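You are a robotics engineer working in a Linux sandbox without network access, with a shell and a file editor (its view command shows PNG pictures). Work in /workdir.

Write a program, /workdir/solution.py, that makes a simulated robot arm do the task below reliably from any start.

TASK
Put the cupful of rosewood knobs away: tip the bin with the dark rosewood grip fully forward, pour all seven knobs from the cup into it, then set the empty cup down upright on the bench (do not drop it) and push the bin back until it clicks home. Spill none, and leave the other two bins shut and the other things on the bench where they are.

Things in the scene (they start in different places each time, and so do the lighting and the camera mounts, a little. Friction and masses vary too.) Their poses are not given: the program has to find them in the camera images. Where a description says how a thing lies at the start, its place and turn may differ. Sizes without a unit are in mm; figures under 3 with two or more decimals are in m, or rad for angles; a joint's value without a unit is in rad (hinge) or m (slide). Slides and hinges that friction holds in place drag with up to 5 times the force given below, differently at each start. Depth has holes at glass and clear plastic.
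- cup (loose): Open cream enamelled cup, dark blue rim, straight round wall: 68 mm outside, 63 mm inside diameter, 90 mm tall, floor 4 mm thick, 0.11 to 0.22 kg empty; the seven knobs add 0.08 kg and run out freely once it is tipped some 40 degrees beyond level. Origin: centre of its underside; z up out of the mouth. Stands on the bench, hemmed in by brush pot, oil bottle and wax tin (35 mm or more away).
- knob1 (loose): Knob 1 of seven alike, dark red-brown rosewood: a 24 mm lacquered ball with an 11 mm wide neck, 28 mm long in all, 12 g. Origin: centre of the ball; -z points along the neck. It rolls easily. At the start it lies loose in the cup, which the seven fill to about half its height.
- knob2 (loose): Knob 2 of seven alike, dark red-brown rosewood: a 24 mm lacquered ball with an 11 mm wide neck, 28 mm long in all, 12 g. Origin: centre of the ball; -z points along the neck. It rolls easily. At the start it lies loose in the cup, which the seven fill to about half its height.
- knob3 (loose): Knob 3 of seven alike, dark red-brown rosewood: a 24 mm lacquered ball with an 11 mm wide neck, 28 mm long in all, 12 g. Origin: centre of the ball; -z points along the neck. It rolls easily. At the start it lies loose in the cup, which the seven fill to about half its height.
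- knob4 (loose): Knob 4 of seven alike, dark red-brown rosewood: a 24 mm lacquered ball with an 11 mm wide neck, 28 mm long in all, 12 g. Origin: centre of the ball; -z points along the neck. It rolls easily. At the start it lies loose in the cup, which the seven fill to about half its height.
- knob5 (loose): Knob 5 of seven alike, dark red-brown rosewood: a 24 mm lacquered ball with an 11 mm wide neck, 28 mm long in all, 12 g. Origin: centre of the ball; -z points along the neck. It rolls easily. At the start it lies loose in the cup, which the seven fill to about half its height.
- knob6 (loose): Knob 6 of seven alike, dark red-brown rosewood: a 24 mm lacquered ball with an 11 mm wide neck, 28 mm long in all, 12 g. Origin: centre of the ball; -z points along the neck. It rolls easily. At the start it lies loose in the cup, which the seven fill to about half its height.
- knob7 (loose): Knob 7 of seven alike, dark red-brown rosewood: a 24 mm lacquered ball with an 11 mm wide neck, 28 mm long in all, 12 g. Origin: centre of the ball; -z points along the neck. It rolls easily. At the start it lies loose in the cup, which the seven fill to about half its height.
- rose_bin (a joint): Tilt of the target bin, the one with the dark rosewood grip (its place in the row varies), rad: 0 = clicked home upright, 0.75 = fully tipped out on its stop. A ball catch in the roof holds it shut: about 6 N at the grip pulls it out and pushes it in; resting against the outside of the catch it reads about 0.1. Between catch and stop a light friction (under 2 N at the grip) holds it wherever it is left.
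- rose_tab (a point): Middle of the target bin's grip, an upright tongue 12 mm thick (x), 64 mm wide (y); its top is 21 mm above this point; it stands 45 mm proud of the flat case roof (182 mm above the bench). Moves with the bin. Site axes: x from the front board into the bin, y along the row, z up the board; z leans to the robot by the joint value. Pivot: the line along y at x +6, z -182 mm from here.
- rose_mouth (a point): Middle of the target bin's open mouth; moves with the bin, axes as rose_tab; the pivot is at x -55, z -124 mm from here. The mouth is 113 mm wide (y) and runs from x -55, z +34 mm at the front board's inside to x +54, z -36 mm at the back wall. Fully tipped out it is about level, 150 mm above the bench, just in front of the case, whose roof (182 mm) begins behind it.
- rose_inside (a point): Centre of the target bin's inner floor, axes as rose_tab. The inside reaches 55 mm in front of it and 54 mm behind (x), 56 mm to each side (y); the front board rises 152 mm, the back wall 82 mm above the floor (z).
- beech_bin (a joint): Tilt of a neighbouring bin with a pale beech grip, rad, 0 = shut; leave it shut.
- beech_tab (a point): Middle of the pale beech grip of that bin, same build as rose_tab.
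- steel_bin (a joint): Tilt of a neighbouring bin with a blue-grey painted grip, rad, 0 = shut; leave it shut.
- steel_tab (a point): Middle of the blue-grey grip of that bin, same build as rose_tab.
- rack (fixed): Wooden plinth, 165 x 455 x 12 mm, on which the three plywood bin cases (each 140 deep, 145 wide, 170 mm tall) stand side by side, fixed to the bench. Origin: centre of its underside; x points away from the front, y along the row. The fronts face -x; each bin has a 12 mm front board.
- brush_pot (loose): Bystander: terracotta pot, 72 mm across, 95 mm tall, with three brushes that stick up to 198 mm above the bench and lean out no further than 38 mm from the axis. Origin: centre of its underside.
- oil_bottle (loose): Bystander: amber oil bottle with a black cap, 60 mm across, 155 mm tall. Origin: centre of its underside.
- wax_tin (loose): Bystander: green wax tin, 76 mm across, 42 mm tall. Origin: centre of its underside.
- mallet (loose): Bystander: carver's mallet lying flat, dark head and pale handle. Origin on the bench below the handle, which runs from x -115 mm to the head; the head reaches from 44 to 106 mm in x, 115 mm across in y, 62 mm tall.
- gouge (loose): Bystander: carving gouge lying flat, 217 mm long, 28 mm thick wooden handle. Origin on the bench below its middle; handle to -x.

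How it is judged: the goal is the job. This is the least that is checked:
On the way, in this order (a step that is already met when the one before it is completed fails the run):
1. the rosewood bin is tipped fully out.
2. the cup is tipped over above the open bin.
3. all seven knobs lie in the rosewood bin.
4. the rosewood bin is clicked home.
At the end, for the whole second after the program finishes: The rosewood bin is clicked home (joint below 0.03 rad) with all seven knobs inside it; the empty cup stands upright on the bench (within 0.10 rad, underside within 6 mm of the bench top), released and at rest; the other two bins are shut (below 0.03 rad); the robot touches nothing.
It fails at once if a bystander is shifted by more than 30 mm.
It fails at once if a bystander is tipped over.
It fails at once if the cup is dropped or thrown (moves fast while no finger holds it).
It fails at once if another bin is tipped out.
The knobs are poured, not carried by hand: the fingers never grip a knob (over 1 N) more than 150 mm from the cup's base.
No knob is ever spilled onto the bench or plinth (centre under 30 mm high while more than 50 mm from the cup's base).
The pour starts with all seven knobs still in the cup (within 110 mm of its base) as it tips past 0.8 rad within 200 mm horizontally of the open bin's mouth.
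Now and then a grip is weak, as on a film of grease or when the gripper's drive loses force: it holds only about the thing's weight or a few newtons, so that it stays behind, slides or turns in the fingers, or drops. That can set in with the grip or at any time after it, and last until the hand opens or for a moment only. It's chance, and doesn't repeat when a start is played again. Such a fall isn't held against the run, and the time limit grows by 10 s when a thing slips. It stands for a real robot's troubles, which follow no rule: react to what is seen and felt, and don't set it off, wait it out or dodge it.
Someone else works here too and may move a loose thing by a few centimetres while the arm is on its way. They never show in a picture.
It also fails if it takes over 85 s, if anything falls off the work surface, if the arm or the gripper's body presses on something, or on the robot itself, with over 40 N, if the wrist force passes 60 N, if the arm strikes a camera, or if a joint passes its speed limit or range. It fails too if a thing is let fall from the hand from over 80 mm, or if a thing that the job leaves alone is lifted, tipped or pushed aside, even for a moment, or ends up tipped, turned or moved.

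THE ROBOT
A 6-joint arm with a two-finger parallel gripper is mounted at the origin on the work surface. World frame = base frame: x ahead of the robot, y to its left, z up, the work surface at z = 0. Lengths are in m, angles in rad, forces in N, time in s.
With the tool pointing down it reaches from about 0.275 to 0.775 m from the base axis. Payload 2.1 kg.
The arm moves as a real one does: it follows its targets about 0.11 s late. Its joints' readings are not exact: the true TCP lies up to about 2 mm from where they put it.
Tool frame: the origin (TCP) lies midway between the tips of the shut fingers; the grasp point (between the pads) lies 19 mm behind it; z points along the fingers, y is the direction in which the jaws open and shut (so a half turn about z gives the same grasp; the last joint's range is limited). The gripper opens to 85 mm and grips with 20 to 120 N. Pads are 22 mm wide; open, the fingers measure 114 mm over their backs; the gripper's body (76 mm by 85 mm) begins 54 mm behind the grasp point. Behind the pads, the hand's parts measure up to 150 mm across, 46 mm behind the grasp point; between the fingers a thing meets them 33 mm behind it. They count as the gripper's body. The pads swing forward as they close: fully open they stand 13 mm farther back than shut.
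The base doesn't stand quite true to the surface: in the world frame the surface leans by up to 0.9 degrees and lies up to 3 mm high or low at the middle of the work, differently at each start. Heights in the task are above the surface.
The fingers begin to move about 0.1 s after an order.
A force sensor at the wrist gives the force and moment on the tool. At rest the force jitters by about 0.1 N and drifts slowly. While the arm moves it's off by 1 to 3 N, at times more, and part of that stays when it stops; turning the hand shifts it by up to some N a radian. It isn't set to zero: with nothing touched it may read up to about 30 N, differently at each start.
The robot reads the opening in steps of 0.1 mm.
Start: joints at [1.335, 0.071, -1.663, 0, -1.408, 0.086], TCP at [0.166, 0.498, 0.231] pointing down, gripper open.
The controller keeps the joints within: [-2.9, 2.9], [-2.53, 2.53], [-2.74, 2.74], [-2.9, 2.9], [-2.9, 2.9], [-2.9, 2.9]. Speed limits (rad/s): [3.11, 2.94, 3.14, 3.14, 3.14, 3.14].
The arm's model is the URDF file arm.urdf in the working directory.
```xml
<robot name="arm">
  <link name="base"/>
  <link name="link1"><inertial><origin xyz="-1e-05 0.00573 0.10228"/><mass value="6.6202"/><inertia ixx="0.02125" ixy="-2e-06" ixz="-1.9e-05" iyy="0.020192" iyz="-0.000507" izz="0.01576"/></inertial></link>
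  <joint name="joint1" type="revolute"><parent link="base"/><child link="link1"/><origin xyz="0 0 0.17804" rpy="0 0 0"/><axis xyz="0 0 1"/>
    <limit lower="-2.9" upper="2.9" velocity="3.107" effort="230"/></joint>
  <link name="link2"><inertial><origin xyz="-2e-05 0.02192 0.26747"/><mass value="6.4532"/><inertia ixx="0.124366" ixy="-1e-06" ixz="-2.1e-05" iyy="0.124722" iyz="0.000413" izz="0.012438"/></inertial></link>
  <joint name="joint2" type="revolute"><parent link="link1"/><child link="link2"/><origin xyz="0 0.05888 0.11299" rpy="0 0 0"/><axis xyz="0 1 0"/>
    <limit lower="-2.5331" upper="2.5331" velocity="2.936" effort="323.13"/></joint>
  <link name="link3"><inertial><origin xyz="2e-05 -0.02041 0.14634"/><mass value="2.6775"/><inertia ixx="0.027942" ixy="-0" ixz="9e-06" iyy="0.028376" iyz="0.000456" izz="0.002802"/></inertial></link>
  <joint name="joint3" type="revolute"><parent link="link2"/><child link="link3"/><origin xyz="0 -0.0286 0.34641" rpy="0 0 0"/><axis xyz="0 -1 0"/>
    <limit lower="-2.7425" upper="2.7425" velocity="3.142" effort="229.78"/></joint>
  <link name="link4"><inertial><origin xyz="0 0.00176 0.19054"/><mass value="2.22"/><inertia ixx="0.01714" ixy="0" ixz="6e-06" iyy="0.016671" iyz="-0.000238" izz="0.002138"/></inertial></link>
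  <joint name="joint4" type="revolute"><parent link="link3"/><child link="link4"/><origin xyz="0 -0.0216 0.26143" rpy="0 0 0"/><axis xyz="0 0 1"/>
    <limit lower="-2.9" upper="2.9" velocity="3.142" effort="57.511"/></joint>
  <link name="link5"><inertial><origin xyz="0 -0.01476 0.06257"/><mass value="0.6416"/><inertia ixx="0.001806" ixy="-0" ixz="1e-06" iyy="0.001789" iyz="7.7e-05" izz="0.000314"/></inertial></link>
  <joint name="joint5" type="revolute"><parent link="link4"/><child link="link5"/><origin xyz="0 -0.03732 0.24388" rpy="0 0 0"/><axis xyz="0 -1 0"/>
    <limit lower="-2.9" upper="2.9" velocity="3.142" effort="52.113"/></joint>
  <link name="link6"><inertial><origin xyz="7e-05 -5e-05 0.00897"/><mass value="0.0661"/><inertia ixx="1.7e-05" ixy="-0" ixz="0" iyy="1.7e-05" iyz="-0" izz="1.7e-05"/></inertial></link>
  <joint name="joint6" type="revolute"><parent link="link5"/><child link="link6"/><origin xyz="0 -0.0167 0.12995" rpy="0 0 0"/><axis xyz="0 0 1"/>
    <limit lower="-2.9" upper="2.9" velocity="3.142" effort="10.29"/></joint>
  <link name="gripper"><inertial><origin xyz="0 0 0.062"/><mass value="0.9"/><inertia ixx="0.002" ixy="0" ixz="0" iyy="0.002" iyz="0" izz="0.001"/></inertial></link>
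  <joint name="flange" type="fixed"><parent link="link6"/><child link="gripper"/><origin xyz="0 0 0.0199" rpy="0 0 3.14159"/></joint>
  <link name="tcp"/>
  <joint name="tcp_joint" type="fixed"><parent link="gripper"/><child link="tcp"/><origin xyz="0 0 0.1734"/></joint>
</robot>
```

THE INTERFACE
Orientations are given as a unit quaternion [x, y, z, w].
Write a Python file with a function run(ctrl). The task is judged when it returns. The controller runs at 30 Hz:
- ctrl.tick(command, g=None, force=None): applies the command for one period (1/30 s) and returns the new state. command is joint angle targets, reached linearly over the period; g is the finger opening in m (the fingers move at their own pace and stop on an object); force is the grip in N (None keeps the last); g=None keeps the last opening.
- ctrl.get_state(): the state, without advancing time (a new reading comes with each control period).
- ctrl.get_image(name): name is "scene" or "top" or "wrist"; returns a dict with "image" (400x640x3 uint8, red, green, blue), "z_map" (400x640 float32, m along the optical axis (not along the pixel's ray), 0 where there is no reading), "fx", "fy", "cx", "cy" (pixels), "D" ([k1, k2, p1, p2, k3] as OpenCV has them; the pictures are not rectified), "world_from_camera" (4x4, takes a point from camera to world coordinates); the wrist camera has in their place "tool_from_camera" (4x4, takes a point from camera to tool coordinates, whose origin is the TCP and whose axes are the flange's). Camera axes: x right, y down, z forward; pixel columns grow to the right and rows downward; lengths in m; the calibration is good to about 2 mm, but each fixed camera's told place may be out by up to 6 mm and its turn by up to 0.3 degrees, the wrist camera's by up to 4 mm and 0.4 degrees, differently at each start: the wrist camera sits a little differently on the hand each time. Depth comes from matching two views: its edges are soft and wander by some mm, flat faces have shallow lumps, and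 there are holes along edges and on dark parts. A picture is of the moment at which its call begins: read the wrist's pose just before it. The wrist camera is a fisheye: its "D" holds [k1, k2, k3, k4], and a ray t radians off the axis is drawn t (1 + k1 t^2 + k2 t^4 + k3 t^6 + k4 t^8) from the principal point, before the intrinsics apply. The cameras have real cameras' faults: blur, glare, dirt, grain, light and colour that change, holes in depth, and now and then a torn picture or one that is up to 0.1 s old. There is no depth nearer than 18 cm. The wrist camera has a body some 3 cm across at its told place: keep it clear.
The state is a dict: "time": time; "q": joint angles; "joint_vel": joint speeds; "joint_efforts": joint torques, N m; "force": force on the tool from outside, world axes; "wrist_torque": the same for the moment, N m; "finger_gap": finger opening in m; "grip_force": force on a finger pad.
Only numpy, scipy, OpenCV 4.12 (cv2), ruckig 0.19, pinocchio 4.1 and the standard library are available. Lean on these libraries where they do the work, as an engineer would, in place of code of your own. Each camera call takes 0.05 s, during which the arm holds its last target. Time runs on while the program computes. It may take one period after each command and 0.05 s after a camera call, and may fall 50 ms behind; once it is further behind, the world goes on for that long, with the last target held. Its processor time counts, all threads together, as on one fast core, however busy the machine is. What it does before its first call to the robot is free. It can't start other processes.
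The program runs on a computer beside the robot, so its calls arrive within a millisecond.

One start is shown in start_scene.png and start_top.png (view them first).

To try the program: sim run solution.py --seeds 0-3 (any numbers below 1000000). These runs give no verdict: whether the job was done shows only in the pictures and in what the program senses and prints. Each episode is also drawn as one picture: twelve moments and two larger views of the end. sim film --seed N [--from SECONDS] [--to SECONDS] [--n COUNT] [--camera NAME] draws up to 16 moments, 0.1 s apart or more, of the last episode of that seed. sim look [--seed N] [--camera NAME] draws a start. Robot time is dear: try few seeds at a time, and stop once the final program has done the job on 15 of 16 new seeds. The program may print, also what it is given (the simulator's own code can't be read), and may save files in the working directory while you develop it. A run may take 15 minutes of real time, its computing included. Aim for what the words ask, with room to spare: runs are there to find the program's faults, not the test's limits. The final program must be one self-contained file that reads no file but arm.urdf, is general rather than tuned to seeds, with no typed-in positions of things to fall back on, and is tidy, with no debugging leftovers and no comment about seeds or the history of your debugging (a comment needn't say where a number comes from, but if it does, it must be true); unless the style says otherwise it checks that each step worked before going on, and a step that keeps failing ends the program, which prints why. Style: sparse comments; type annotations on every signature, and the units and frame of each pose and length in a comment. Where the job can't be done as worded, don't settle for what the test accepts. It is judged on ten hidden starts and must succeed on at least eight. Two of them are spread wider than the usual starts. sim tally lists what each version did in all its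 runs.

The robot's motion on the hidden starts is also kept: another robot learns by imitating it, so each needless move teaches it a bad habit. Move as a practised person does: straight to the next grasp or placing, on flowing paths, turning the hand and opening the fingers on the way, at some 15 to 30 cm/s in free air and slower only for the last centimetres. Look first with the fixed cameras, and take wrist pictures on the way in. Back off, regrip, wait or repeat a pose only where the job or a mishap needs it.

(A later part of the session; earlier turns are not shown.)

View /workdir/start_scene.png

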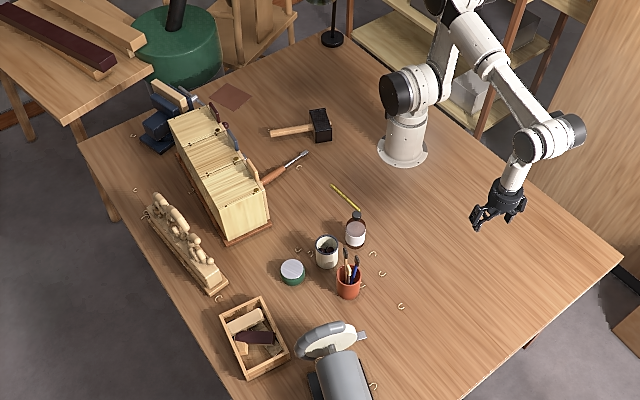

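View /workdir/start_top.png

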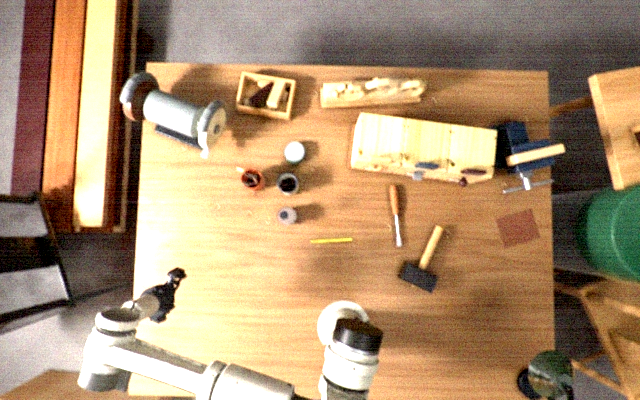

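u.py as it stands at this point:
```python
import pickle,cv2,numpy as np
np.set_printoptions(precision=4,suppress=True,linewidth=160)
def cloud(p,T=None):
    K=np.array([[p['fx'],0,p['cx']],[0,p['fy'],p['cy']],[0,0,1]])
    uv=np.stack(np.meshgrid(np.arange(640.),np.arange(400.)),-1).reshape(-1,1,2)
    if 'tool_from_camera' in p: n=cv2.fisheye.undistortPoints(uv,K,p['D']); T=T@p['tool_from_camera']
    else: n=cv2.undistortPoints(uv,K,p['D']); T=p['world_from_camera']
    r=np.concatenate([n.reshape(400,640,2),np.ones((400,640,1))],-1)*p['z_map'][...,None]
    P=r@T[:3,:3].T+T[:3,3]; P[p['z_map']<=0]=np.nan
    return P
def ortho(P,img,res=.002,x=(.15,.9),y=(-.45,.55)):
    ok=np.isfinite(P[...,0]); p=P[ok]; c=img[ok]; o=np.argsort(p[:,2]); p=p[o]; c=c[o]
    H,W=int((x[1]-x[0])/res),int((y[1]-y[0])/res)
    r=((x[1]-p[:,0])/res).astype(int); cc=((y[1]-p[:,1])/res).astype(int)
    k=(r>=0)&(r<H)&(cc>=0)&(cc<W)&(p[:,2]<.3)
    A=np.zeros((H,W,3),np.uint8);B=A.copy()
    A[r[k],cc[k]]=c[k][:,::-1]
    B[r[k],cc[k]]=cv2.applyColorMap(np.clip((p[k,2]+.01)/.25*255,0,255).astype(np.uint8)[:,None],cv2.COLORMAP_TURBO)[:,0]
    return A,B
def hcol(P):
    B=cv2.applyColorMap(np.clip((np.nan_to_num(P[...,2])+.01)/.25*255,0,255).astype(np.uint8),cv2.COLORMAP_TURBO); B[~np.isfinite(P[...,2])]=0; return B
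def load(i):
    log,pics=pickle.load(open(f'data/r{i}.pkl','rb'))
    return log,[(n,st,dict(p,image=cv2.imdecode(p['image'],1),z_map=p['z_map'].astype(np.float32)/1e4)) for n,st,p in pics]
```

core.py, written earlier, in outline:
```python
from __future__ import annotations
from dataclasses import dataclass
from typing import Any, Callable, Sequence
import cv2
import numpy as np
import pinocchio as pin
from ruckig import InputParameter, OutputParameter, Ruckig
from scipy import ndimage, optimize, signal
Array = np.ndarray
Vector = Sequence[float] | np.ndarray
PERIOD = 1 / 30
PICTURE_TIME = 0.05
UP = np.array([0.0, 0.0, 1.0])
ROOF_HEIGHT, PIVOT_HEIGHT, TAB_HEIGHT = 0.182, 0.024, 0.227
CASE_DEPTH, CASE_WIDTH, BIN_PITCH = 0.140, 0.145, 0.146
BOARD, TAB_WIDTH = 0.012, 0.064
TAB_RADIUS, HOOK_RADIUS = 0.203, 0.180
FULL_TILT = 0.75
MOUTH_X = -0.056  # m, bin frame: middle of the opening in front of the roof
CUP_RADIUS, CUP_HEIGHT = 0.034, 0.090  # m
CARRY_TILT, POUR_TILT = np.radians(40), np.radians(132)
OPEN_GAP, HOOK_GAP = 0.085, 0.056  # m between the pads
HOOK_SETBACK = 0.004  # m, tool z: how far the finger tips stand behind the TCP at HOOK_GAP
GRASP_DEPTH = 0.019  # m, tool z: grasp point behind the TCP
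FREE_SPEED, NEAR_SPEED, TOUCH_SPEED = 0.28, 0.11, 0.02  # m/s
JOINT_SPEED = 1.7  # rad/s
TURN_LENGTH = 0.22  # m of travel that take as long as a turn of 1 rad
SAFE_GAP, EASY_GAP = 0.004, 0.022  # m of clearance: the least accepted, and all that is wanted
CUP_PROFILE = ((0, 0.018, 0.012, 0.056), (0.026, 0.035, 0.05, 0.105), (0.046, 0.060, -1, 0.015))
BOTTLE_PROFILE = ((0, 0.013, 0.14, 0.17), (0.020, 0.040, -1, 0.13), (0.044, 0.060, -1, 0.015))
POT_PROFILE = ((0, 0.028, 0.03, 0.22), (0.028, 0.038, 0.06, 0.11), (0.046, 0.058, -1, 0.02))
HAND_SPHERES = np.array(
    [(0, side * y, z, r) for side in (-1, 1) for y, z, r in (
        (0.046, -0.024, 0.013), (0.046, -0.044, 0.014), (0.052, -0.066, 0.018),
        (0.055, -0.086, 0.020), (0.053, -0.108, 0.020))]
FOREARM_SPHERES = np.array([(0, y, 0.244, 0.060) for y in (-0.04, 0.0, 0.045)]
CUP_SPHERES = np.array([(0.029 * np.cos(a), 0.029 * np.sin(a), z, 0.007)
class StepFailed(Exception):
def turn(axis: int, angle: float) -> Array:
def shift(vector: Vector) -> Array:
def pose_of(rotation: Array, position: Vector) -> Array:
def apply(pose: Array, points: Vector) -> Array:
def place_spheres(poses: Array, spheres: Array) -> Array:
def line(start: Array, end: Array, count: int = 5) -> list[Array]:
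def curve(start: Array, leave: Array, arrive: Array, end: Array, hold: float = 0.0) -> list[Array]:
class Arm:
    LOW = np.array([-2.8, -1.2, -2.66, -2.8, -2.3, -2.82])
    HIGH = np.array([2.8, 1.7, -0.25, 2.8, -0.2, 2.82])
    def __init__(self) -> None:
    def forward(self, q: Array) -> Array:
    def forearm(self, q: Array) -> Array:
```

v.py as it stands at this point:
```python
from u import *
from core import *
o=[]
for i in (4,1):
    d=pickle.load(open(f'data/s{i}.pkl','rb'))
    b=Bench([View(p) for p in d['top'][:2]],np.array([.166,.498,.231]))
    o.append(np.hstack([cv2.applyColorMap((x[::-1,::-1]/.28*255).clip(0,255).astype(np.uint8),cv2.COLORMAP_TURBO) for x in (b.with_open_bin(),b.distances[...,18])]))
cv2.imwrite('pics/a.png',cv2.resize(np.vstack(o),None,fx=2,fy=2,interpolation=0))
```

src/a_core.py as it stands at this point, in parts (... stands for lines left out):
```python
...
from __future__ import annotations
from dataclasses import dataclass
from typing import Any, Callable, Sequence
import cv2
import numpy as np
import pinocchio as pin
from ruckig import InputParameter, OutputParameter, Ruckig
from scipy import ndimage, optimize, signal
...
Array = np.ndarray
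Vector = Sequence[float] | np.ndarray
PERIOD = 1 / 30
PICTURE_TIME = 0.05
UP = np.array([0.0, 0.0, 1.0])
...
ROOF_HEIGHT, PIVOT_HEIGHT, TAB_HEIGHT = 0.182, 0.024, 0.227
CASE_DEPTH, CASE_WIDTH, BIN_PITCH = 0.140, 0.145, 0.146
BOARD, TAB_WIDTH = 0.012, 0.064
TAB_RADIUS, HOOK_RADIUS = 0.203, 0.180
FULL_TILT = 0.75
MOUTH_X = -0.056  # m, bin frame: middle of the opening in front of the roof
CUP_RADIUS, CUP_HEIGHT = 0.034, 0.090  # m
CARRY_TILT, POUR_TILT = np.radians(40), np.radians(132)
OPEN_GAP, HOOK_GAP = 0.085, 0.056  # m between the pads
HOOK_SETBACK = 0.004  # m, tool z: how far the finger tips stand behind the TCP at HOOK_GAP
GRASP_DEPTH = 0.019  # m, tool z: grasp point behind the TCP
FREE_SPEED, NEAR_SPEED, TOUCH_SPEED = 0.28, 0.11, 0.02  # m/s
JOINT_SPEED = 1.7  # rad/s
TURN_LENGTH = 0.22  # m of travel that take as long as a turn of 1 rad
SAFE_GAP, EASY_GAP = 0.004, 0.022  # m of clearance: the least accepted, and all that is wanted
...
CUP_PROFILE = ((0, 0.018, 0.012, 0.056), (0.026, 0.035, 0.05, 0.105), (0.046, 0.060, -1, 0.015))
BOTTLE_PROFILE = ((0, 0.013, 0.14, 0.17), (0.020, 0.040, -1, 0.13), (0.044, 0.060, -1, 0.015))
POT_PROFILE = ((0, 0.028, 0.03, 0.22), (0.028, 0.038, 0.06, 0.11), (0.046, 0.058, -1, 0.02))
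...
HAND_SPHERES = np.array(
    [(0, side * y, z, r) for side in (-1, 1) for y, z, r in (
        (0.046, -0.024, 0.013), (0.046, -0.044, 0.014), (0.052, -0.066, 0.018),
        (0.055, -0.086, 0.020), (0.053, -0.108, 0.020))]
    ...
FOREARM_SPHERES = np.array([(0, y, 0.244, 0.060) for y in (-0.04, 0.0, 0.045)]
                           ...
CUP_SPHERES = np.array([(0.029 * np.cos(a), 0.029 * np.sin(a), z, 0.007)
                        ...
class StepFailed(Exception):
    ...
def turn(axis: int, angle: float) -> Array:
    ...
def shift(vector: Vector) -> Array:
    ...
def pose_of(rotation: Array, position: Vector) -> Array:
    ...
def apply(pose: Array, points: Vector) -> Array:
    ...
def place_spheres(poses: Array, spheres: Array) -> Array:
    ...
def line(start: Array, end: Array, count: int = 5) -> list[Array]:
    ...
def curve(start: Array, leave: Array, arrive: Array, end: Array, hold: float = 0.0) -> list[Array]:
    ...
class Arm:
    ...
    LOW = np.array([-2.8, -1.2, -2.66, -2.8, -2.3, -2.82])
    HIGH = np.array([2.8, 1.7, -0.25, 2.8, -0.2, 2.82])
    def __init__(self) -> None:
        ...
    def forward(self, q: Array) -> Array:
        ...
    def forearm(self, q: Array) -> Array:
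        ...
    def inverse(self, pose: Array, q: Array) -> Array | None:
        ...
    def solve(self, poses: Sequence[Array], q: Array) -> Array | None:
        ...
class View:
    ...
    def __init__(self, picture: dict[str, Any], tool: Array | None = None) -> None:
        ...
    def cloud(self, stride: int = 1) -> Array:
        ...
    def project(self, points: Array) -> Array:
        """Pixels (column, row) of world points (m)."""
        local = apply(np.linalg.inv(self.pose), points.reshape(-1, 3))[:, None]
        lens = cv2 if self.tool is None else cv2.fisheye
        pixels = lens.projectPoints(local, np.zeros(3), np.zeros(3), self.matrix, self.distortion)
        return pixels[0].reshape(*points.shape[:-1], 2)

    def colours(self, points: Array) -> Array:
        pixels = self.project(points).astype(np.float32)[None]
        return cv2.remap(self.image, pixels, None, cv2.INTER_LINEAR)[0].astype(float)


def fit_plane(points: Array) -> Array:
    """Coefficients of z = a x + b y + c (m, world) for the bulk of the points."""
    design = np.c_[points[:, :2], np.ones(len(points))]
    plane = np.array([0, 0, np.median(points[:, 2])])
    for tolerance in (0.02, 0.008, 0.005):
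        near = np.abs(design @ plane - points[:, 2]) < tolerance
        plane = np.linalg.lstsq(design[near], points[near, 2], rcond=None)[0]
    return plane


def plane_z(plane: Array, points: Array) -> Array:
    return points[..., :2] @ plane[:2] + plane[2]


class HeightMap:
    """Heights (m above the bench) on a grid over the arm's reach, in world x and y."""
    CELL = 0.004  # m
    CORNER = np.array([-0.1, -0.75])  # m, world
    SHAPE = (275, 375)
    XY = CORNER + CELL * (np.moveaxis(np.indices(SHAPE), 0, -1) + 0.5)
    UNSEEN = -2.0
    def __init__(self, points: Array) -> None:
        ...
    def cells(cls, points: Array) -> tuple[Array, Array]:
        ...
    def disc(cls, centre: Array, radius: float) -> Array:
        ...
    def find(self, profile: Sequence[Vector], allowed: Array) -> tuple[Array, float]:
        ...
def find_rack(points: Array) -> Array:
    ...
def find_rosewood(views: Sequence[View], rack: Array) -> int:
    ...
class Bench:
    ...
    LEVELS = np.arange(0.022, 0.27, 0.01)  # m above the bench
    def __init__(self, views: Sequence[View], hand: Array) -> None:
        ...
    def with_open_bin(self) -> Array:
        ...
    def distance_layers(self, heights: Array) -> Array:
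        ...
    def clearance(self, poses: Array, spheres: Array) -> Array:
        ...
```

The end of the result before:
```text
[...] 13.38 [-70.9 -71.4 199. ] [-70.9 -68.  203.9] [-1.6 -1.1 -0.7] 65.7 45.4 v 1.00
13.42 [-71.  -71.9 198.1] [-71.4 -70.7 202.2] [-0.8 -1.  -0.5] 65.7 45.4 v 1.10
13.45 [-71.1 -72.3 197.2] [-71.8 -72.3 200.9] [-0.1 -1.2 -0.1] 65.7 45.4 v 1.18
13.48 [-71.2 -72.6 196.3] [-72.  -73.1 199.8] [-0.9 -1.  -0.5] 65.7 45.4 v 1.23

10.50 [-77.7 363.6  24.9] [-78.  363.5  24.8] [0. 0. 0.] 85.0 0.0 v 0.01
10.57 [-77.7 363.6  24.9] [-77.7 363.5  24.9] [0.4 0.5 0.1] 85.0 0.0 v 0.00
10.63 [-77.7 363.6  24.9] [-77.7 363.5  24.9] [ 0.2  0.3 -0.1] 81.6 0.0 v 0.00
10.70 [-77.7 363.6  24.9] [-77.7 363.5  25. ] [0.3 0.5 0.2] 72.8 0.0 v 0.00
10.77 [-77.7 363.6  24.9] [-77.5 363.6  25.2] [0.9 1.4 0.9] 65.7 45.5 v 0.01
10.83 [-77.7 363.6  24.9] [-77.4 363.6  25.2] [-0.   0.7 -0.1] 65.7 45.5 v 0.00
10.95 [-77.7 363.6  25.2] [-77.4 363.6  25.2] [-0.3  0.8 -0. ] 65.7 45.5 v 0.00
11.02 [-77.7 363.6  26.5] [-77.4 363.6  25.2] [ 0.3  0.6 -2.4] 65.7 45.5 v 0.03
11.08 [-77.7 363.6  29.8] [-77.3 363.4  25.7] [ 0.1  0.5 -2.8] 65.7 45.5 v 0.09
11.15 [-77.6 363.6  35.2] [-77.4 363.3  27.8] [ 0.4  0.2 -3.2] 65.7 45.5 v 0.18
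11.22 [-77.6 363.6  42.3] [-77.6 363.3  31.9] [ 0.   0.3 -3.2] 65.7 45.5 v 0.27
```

```bash
cd /workdir; python3 - <<'E'
s=open('src/a_core.py').read()
a=s.index("        local = apply(np.linalg.inv(self.pose), points.reshape");b=s.index("    def colours")
s=s[:a]+'''        local = apply(np.linalg.inv(self.pose), points.reshape(-1, 3))[:, None]
        if self.tool is None:
            pixels = cv2.projectPoints(local, np.zeros(3), np.zeros(3), self.matrix, self.distortion)[0]
        else:
            pixels = cv2.fisheye.distortPoints(local[..., :2] / local[..., 2:].clip(0.01),
                                               self.matrix, self.distortion)
        return pixels.reshape(*points.shape[:-1], 2)

    def scale(self, point: Array) -> float:
        """Pixels per m at a world point."""
        return float(self.matrix[0, 0] / np.linalg.norm(point - self.pose[:3, 3]))

    def shade(self, channel: int, blur: float) -> Array:
        """Logarithm of one colour's brightness, blurred by so many pixels."""
        return np.log(cv2.GaussianBlur(self.image[..., channel].astype(np.float32), (0, 0), blur) + 8)

    def colours(self, points: Array) -> Array:
        return sample(self.image, self.project(points)[None])[0].astype(float)


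def sample(image: Array, pixels: Array) -> Array:
    return cv2.remap(image, pixels.astype(np.float32), None, cv2.INTER_LINEAR,
                     borderMode=cv2.BORDER_REPLICATE)


'''+s[s.index("def fit_plane"):]
open('src/a_core.py','w').write(s)
E
cat > src/b_wrist.py <<'E'

# ---------------------------------------------------------------- close-up measurements

def grid_search(score: Callable[[Array], Array], reach: Vector, step: Vector) -> tuple[Array, float]:
    """The offset within reach that scores best, refined on ever finer grids, and its score."""
    reach, step = np.array(reach, float), np.array(step, float)
    best = np.zeros(len(reach))
    for _ in range(3):
        axes = [s * np.arange(-n, n + 1) for s, n in zip(step, np.round(reach / step))]
        offsets = best + np.stack(np.meshgrid(*axes), -1).reshape(-1, len(axes))
        scores = score(offsets)
        best = offsets[scores.argmax()]
        reach, step = 1.5 * step * (reach > 0), step / 2
    return best, float(scores.max())


def outline_normals(outline: Array) -> Array:
    along = np.roll(outline, -1, -2) - np.roll(outline, 1, -2)
    return along[..., ::-1] * (1, -1) / (np.linalg.norm(along, axis=-1, keepdims=True) + 1e-9)


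def fit_cup(view: View, cup: Array, reach: Vector) -> tuple[Array, float]:
    """Cup pose at which the dark rim shows best, and its contrast (0 to 1).

    reach bounds the search: x, y, z in the cup frame (m) and the turn about its y (rad).
    """
    rim = cup @ shift((0, 0, CUP_HEIGHT - 0.002))
    angles = np.linspace(0, 2 * np.pi, 36, endpoint=False)
    x, y = (CUP_RADIUS - 0.001) * np.array([np.cos(angles), np.sin(angles)])
    scale = view.scale(rim[:3, 3])
    shade = view.shade(0, max(0.7, 0.0008 * scale))

    def contrast(offsets: Array) -> Array:
        dx, dy, dz, angle = offsets.T[..., None]
        ring = view.project(apply(rim, np.stack(
            [dx + x * np.cos(angle), dy + y, dz - x * np.sin(angle)], -1)))
        aside = outline_normals(ring) * max(2.0, 0.004 * scale)
        middle = sample(shade, ring)
        return sum(np.tanh(2.5 * (sample(shade, ring + side * aside) - middle)).mean(1)
                   for side in (-1, 1)) / 2

    best, score = grid_search(contrast, reach, (0.0025, 0.0025, 0.0025, 0.1))
    return rim @ shift(best[:3]) @ turn(1, best[3]) @ np.linalg.inv(rim) @ cup, score


def fit_tab(view: View, bin_frame: Array) -> tuple[Array, float]:
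    """Shift (m, bin frame) of the dark grip from where it stands when shut, and its contrast."""
    corners = apply(bin_frame, [(x, y, z) for x in (-BOARD, 0) for y in (-TAB_WIDTH / 2, TAB_WIDTH / 2)
                                for z in (ROOF_HEIGHT - PIVOT_HEIGHT, TAB_RADIUS)])
    hull = corners[cv2.convexHull(view.project(corners).astype(np.float32), returnPoints=False)[:, 0]]
    edge = np.vstack([np.linspace(a, b, int(np.linalg.norm(b - a) / 0.003), endpoint=False)
                      for a, b in zip(hull, np.roll(hull, -1, 0))])
    aside = 3.0 * outline_normals(view.project(edge))
    shade = view.shade(1, 1.5)

    def contrast(offsets: Array) -> Array:
        outline = view.project(edge + (offsets @ bin_frame[:3, :2].T)[:, None])
        return np.tanh(sample(shade, outline + aside) - sample(shade, outline - aside)).mean(1)

    best, score = grid_search(contrast, (0.024, 0.02), (0.002, 0.002))
    return np.r_[best, 0], score


def knob_share(view: View, cup: Array) -> float:
    """Share of the view into the cup that is dark and red."""
    ring = [(0.027 * np.cos(a), 0.027 * np.sin(a), CUP_HEIGHT - 0.002) for a in np.arange(24) * np.pi / 12]
    mask = np.zeros(view.image.shape[:2], np.uint8)
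    cv2.fillConvexPoly(mask, view.project(apply(cup, ring)).astype(np.int32), 1)
    if not mask.any():
        return 1.0
    red, green, _ = cv2.GaussianBlur(view.image, (0, 0), 2.5)[mask > 0].T + 2.0
    wall = green >= np.percentile(green, 70)
    return float(np.mean((green < 0.6 * green[wall].mean())
                         & (red / green > 1.15 * np.median((red / green)[wall]))))


def bench_rise(view: View, plane: Array) -> float | None:
    """How far (m) the bench in a wrist picture lies above the plane."""
    points = view.cloud(8)
    rise = points[:, 2] - plane_z(plane, points)
    rise = rise[np.abs(rise) < 0.025]
    return float(np.median(rise)) if len(rise) > 300 else None

E
cat src/a_core.py src/b_wrist.py src/c_plan.py > core.py
cat > tw.py <<'E'
from u import *
from core import *
import time
np.set_printoptions(precision=1)
log,pics=load(4);arm=Arm()
b=Bench([View(p[2]) for p in pics[:2]],np.array([.166,.498,.231]))
ref=None
for n,st,p in pics[2:]:
    t=st['time'];T=arm.forward(st['q']);v=View(p,T);r=bench_rise(v,b.plane);o='%.1f rise %s '%(t,None if r is None else round(r*1e3,1));t0=time.process_time()
    if 2.8<t<4: d,s=fit_tab(v,b.bin);o+=f'tab {d*1e3} {s:.2f} {apply(np.linalg.inv(b.bin),T[:3,3])*1e3}'
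    if t<2.4 or 8<t<10.6 or 21<t<23: c,s=fit_cup(v,shift(b.cup),(.06,.06,0,0));c2,s2=fit_cup(v,c,(.006,.006,.006,0));o+=f'cup {(c[:3,3]-b.cup)*1e3} {s:.2f}  {(c2[:3,3]-b.cup)*1e3} {s2:.2f} k {knob_share(v,c):.3f}'
    if 10.7<t<20.6:
        if ref is None: c,s=fit_cup(v,T@np.linalg.inv(hold_pose(np.radians(58))),(.012,.008,.012,0));ref=np.linalg.inv(T)@c;print((hold_pose(np.radians(58))@ref)[:3,3]*1e3)
        c,s=fit_cup(v,T@ref,(.005,0,.005,.1));D=np.linalg.inv(T@ref)@c;o+=f'held {(apply(D,(0,0,.06))-(0,0,.06))*1e3} {np.degrees(np.arcsin(D[0,2])):.1f} {s:.2f} k {knob_share(v,c):.3f}'
    print(o,'ms',round((time.process_time()-t0)*1e3))
E
OPENBLAS_NUM_THREADS=1 python3 tw.py
```

```text
0.3 rise -0.2 cup [-54.4 -39.4   0. ] 0.12  [-55.  -38.8   1.3] 0.13 k 0.000 ms 14
0.7 rise -0.3 cup [5.  6.9 0. ] 0.22  [11.2 -1.2 -6.9] 0.24 k 0.000 ms 13
1.1 rise 4.1 cup [ 16.2 -15.    0. ] 0.66  [ 17.5 -16.2  -1.9] 0.68 k 0.000 ms 13
1.5 rise -0.4 cup [1.2 0.  0. ] 0.46  [ 3.1 -1.2 -4.4] 0.49 k 0.175 ms 13
1.9 rise -0.4 cup [-0.6 -2.5  0. ] 0.37  [ 1.3 -2.5 -4.4] 0.39 k 0.360 ms 13
2.2 rise -0.9 cup [ 12.5 -16.2   0. ] 0.27  [ 13.1 -16.2  -1.9] 0.27 k 0.498 ms 13
2.6 rise -0.2  ms 0
3.0 rise 0.0 tab [3.  5.5 0. ] 0.38 [-24.4  20.9 252.3] ms 4
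3.4 rise 0.0 tab [ 5.5 -7.5  0. ] 0.37 [ -7.9   0.3 199.9] ms 3
7.7 rise -0.2  ms 0
8.1 rise -0.6 cup [40.6  4.4  0. ] 0.09  [41.9  5.6 -2.5] 0.09 k 1.000 ms 12
8.5 rise -1.2 cup [-0.6  0.6  0. ] 0.32  [ 1.3  4.4 -5.6] 0.34 k 0.395 ms 13
8.9 rise -1.3 cup [-0.6 -1.9  0. ] 0.68  [ 0.6  0.  -3.8] 0.70 k 0.181 ms 13
9.3 rise -0.4 cup [ 0.  -1.9  0. ] 0.73  [ 1.2  0.  -3.8] 0.75 k 0.214 ms 14
9.7 rise -1.8 cup [ 0.  -0.6  0. ] 0.68  [ 1.2  1.3 -4.4] 0.75 k 0.225 ms 14
10.0 rise -1.8 cup [ 0.  -0.6  0. ] 0.69  [ 1.2  1.3 -4.4] 0.74 k 0.248 ms 15
10.4 rise -1.4 cup [ 0.6 -1.2  0. ] 0.68  [ 0.6  0.  -2.5] 0.70 k 0.258 ms 15
[-1.2 -0.  -0. ]
10.9 rise 0.5 held [-2.6  0.   1.9] 2.9 0.71 k 0.265 ms 12
11.2 rise 6.0 held [-2.6  0.   1.9] 2.9 0.72 k 0.264 ms 6
11.6 rise 7.4 held [-2.6 -0.   1.9] 2.9 0.72 k 0.263 ms 6
12.0 rise -2.5 held [-2.6 -0.   1.9] 2.9 0.70 k 0.260 ms 6
12.4 rise -3.0 held [-2.6 -0.   1.9] 2.9 0.69 k 0.255 ms 6
12.8 rise -2.8 held [-2.6  0.   1.9] 2.9 0.71 k 0.257 ms 6
13.2 rise -6.9 held [-2.6 -0.   1.9] 2.9 0.71 k 0.270 ms 6
13.6 rise -0.9 held [-4.6  0.   4.5] 4.3 0.71 k 0.270 ms 6
13.9 rise None held [-0.7  0.   1.3] 1.4 0.63 k 0.262 ms 6
14.3 rise None held [-1.1 -0.   2.8] 8.6 0.62 k 0.180 ms 6
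14.7 rise None held [-4.7  0.   5.1] 5.7 0.61 k 0.466 ms 6
15.1 rise None held [-1.5 -0.   3.2] 4.3 0.68 k 0.273 ms 6
15.5 rise None held [-0.8 -0.   2.5] 2.9 0.84 k 0.231 ms 6
15.8 rise None held [-1.5  0.   2.6] 4.3 0.85 k 0.000 ms 6
16.3 rise None held [-1.5 -0.   2.6] 4.3 0.85 k 0.000 ms 6
16.4 rise None held [-0.1  0.   2.5] 2.9 0.85 k 0.000 ms 6
16.8 rise None held [-0.8 -0.   2.5] 2.9 0.86 k 0.000 ms 6
17.1 rise None held [-1.4 -0.   3.8] 2.9 0.70 k 0.000 ms 6
17.5 rise None held [ 2.5  0.  -1.3] 0.0 0.67 k 0.000 ms 6
17.9 rise -1.8 held [ 2.6  0.  -2.5] -2.9 0.71 k 0.000 ms 6
18.3 rise 2.1 held [ 3.3  0.  -2.4] -4.3 0.73 k 0.000 ms 6
18.7 rise 1.8 held [ 4. -0. -3.] -4.3 0.68 k 0.000 ms 6
19.1 rise -3.1 held [ 2.6  0.  -2.5] -2.9 0.70 k 0.000 ms 7
19.4 rise -9.8 held [ 0.  -0.  -0.6] 0.0 0.72 k 0.000 ms 7
19.8 rise -5.9 held [-1.3  0.   0.6] 1.4 0.74 k 0.000 ms 7
20.2 rise 1.2 held [-1.9 -0.   1.9] 1.4 0.73 k 0.000 ms 7
20.9 rise 1.1  ms 0
21.2 rise 6.0 cup [ 0.  -0.6  0. ] 0.63  [-1.2 -2.5  3.1] 0.74 k 0.000 ms 18
21.6 rise -0.1 cup [0.  0.6 0. ] 0.73  [ 1.2  2.5 -3.8] 0.77 k 0.000 ms 16
22.0 rise -0.9 cup [-0.6 -0.6  0. ] 0.65  [ 1.9  4.4 -8.1] 0.75 k 0.000 ms 15
22.4 rise -1.2 cup [-3.7 -3.1  0. ] 0.46  [ -0.6   3.8 -10. ] 0.60 k 0.000 ms 14
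22.8 rise -0.9 cup [38.7 49.4  0. ] 0.07  [38.1 48.8  2.5] 0.07 k 1.000 ms 13
25.2 rise -0.2  ms 0
25.6 rise -0.2  ms 0
26.0 rise 3.4  ms 0
26.4 rise 4.6  ms 0
26.5 rise -0.2  ms 0
```

```bash
cd /workdir; cat > v.py <<'E'
from u import *
from core import *
log,pics=load(4);arm=Arm()
b=Bench([View(p[2]) for p in pics[:2]],np.array([.166,.498,.231]));o=[]
for tt in (3.0,3.4,10.9,14.3,15.8,18.7):
    n,st,p=min(pics[2:],key=lambda x:abs(x[1]['time']-tt));T=arm.forward(st['q']);v=View(p,T)
    im=cv2.resize(((p['image'][...,::-1]/255)**.7*255).astype(np.uint8),None,fx=2,fy=2)
    if tt<5:
        d,s=fit_tab(v,b.bin);pts=apply(b.bin,np.array([(x,y,z) for x in(-.012,0) for y in(-.032,.032) for z in(.158,.203)])+d)
    else:
        c,s=fit_cup(v,T@np.linalg.inv(hold_pose(np.radians(58))),(.005,0,.005,.1));pts=apply(c,[(.033*np.cos(a),.033*np.sin(a),.088) for a in np.arange(36)*np.pi/18])
    for x in v.project(pts): cv2.circle(im,tuple((x*2+.5).astype(int)),3,(0,255,0),-1)
    o.append(im[200:,320:960])
cv2.imwrite('pics/a.png',np.vstack([np.hstack(o[:3]),np.hstack(o[3:])]))
E
python3 v.py
```

View /workdir/pics/a.png

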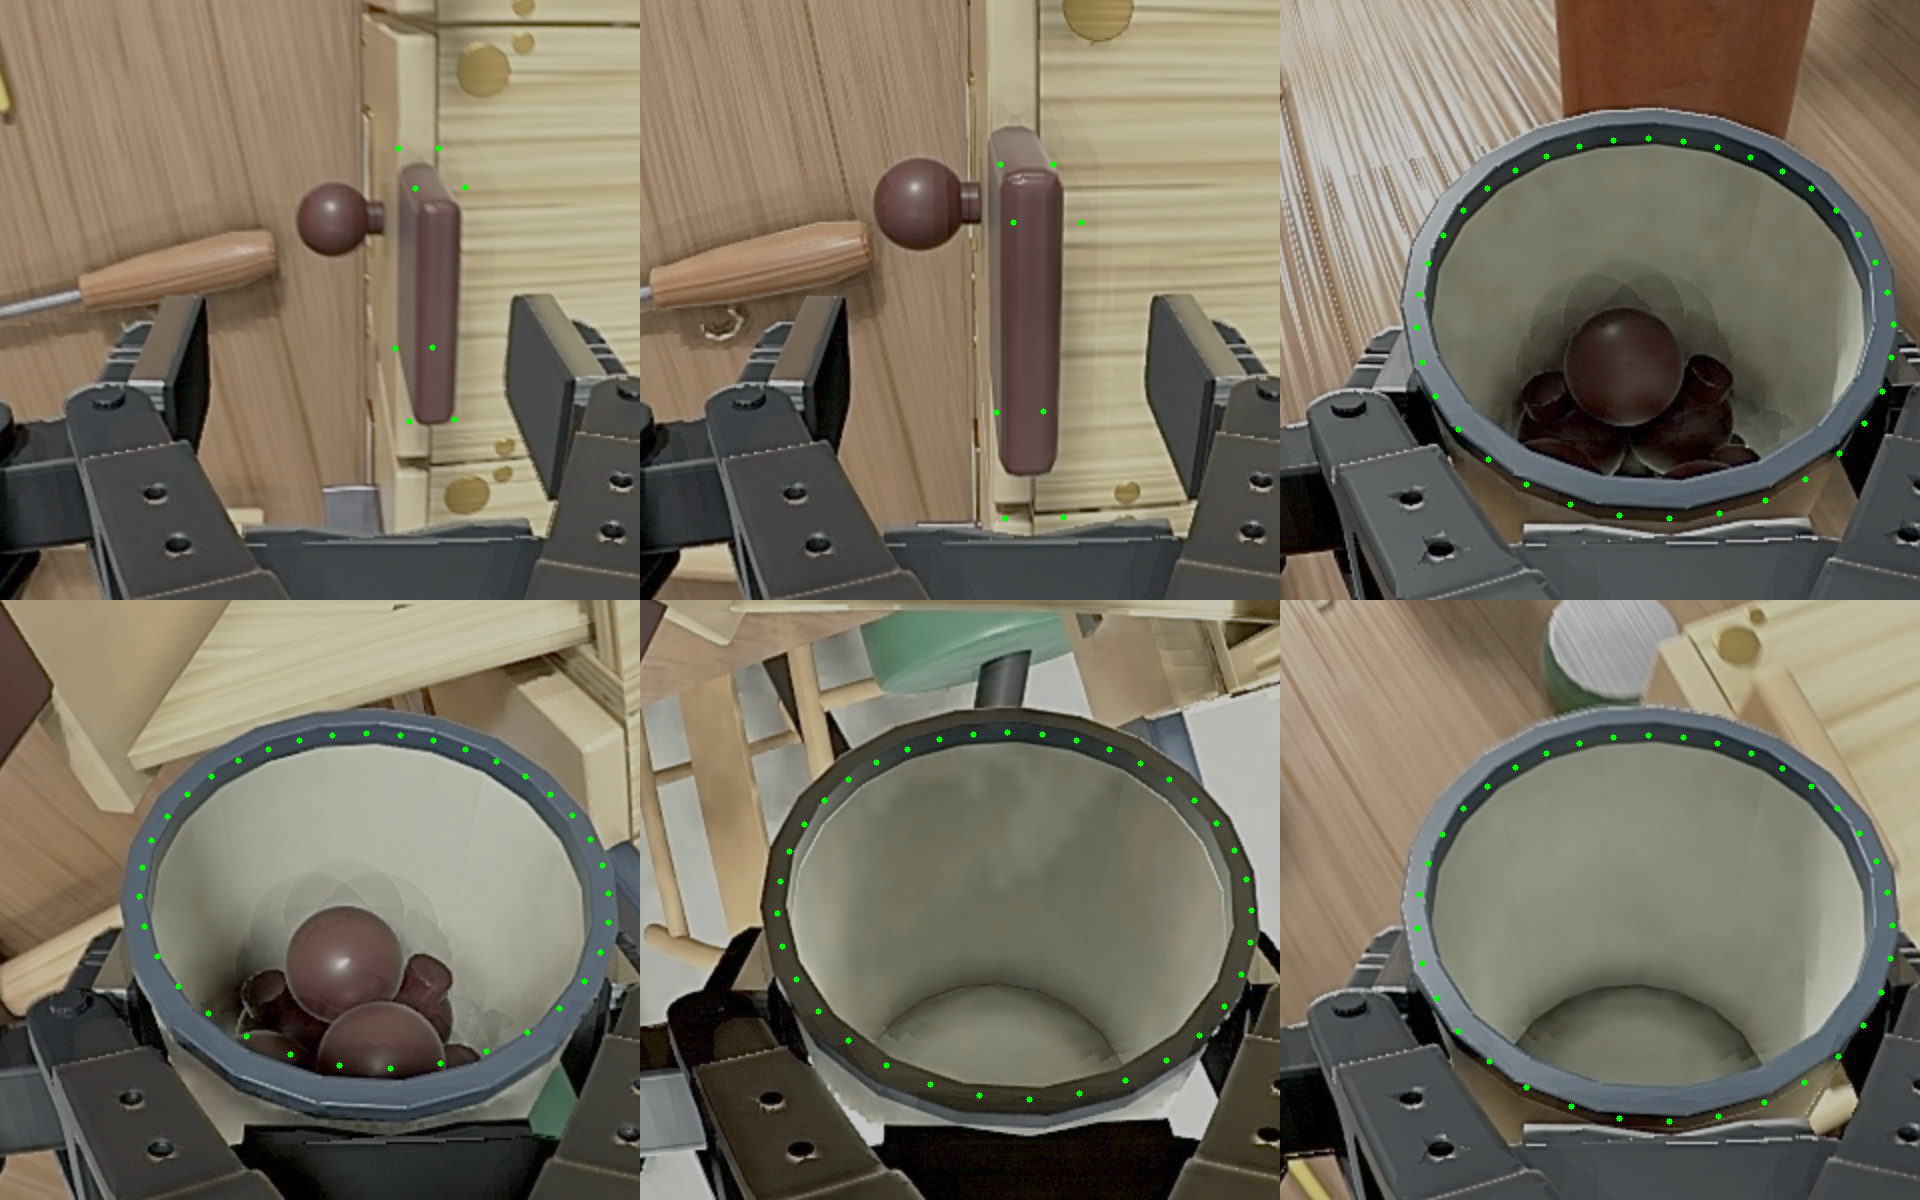

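```bash
cd /workdir; python3 - <<'E'
s=open('src/b_wrist.py').read()
s=s.replace("rim = cup @ shift((0, 0, CUP_HEIGHT - 0.002))","rim = cup @ shift((0, 0, CUP_HEIGHT - 0.0015))")
s=s.replace("    shade = view.shade(0, max(0.7, 0.0008 * scale))\n","    blur = max(0.7, 0.0008 * scale)\n    warmth = 2.5 * view.shade(0, blur) - 1.8 * view.shade(2, blur)\n")
s=s.replace('''        aside = outline_normals(ring) * max(2.0, 0.004 * scale)
        middle = sample(shade, ring)
        return sum(np.tanh(2.5 * (sample(shade, ring + side * aside) - middle)).mean(1)
                   for side in (-1, 1)) / 2
''','''        aside = outline_normals(ring) * max(2.0, 0.0034 * scale)
        return sum(np.tanh(2 * (sample(warmth, ring + side * aside)
                                - sample(warmth, ring + 0.25 * side * aside))).mean(1)
                   for side in (-1, 1)) / 2
''').replace("the dark rim","the blue rim")
s=s.replace('''[(x, y, z) for x in (-BOARD, 0) for y in (-TAB_WIDTH / 2, TAB_WIDTH / 2)
                                for z in (ROOF_HEIGHT - PIVOT_HEIGHT, TAB_RADIUS)])''','''[(x, side * (TAB_WIDTH / 2 - bevel), z)
                                for x in (bevel - BOARD, -bevel) for side in (-1, 1)
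                                for z in (ROOF_HEIGHT - PIVOT_HEIGHT, TAB_RADIUS - bevel)])''').replace("    corners = apply(bin_frame","    bevel = 0.0008  # m\n    corners = apply(bin_frame")
s=s.replace("aside = 3.0 * outline_normals(view.project(edge))\n    shade = view.shade(1, 1.5)","aside = 5.0 * outline_normals(view.project(edge))\n    shade = view.shade(1, 2.5)")
open('src/b_wrist.py','w').write(s)
E
cat src/a_core.py src/b_wrist.py src/c_plan.py > core.py; OPENBLAS_NUM_THREADS=1 python3 tw.py | grep -E "cup|tab|held"
```

```text
0.3 rise -0.2 cup [-56.3 -31.9   0. ] 0.12  [-63.1 -33.1  -1.9] 0.14 k 0.000 ms 19
0.7 rise -0.3 cup [5.6 6.9 0. ] 0.20  [10.   3.1 -5.6] 0.20 k 0.000 ms 18
1.1 rise 4.1 cup [ 16.9 -15.6   0. ] 0.68  [ 20.6 -18.7  -6.3] 0.68 k 0.000 ms 17
1.5 rise -0.4 cup [1.9 0.  0. ] 0.60  [ 4.4 -1.2 -5.6] 0.61 k 0.175 ms 17
1.9 rise -0.4 cup [ 0.6 -1.9  0. ] 0.55  [  6.9  -2.5 -10.6] 0.72 k 0.360 ms 17
2.2 rise -0.9 cup [ 10.6 -16.9   0. ] 0.39  [ 12.5 -16.2  -8.1] 0.43 k 0.543 ms 17
3.0 rise 0.0 tab [4. 1. 0.] 0.51 [-24.4  20.9 252.3] ms 4
3.4 rise 0.0 tab [ 4.5 -8.5  0. ] 0.57 [ -7.9   0.3 199.9] ms 4
8.1 rise -0.6 cup [61.3 -5.6  0. ] 0.06  [64.4 -4.4 -9.4] 0.06 k 1.000 ms 16
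8.5 rise -1.2 cup [-2.5  1.9  0. ] 0.18  [  2.5   8.1 -10.6] 0.22 k 0.419 ms 17
8.9 rise -1.3 cup [ 0.  -1.2  0. ] 0.71  [ 1.2  0.6 -3.1] 0.72 k 0.182 ms 18
9.3 rise -0.4 cup [ 0.6 -1.2  0. ] 0.79  [ 0.6 -0.6 -1.3] 0.79 k 0.215 ms 18
9.7 rise -1.8 cup [0.6 0.  0. ] 0.76  [ 1.9  1.9 -3.8] 0.80 k 0.220 ms 19
10.0 rise -1.8 cup [0.6 0.  0. ] 0.77  [ 2.5  3.7 -3.8] 0.83 k 0.237 ms 20
10.4 rise -1.4 cup [1.2 0.6 0. ] 0.78  [ 1.9  2.5 -2.5] 0.83 k 0.236 ms 21
10.9 rise 0.5 held [-3.4 -0.   1.3] 4.3 0.76 k 0.241 ms 17
11.2 rise 6.0 held [-3.4 -0.   1.3] 4.3 0.75 k 0.240 ms 8
11.6 rise 7.4 held [-3.4 -0.   1.3] 4.3 0.75 k 0.239 ms 8
12.0 rise -2.5 held [-3.4 -0.   1.3] 4.3 0.75 k 0.236 ms 8
12.4 rise -3.0 held [-2.7  0.   1.3] 2.9 0.75 k 0.231 ms 8
12.8 rise -2.8 held [-1.3  0.   0.6] 1.4 0.78 k 0.231 ms 8
13.2 rise -6.9 held [-2.7 -0.   1.3] 2.9 0.78 k 0.246 ms 8
13.6 rise -0.9 held [-0.6  0.   0. ] 0.0 0.82 k 0.259 ms 8
13.9 rise None held [-0.6  0.   0. ] 0.0 0.89 k 0.250 ms 8
14.3 rise None held [ 0.7 -0.  -0.6] -1.4 0.81 k 0.237 ms 8
14.7 rise None held [0.1 0.  0. ] -1.4 0.79 k 0.472 ms 8
15.1 rise None held [-3.8 -0.   3.8] 1.4 0.64 k 0.280 ms 8
15.5 rise None held [-0.5  0.  -0.6] -1.4 0.68 k 0.240 ms 8
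15.8 rise None held [-1.2  0.  -0.6] -0.0 0.58 k 0.000 ms 8
16.3 rise None held [-1.2  0.  -0.6] 0.0 0.58 k 0.000 ms 8
16.4 rise None held [-1.3 -0.  -0.6] -0.0 0.59 k 0.000 ms 8
16.8 rise None held [-1.2  0.  -0.6] -0.0 0.62 k 0.000 ms 8
17.1 rise None held [ 0.8 -0.  -0.6] -2.9 0.82 k 0.000 ms 8
17.5 rise None held [-0.5  0.   0. ] -1.4 0.90 k 0.000 ms 8
17.9 rise -1.8 held [-0.5  0.   0.6] -1.4 0.84 k 0.000 ms 8
18.3 rise 2.1 held [ 0.1  0.  -0.6] -1.4 0.84 k 0.000 ms 8
18.7 rise 1.8 held [ 0.1 -0.  -0.6] -1.4 0.81 k 0.000 ms 8
19.1 rise -3.1 held [ 0.1  0.  -0.6] -1.4 0.82 k 0.000 ms 8
19.4 rise -9.8 held [-3.9 -0.   1.9] 2.9 0.81 k 0.000 ms 8
19.8 rise -5.9 held [-0.5 -0.   0. ] -1.4 0.82 k 0.000 ms 8
20.2 rise 1.2 held [ 0.1 -0.  -1.2] -1.4 0.82 k 0.000 ms 8
21.2 rise 6.0 cup [0.6 0.6 0. ] 0.79  [-0.6 -0.6  3.8] 0.89 k 0.000 ms 20
21.6 rise -0.1 cup [1.2 1.9 0. ] 0.86  [ 1.9  3.8 -2.5] 0.89 k 0.000 ms 19
22.0 rise -0.9 cup [0.6 0.6 0. ] 0.79  [ 2.5  4.4 -5.6] 0.85 k 0.000 ms 18
22.4 rise -1.2 cup [-2.5 -2.5  0. ] 0.54  [-0.6  2.5 -6.9] 0.66 k 0.000 ms 17
22.8 rise -0.9 cup [ 25.6 -65.6   0. ] 0.03  [ 22.5 -70.    5. ] 0.03 k 1.000 ms 15
```

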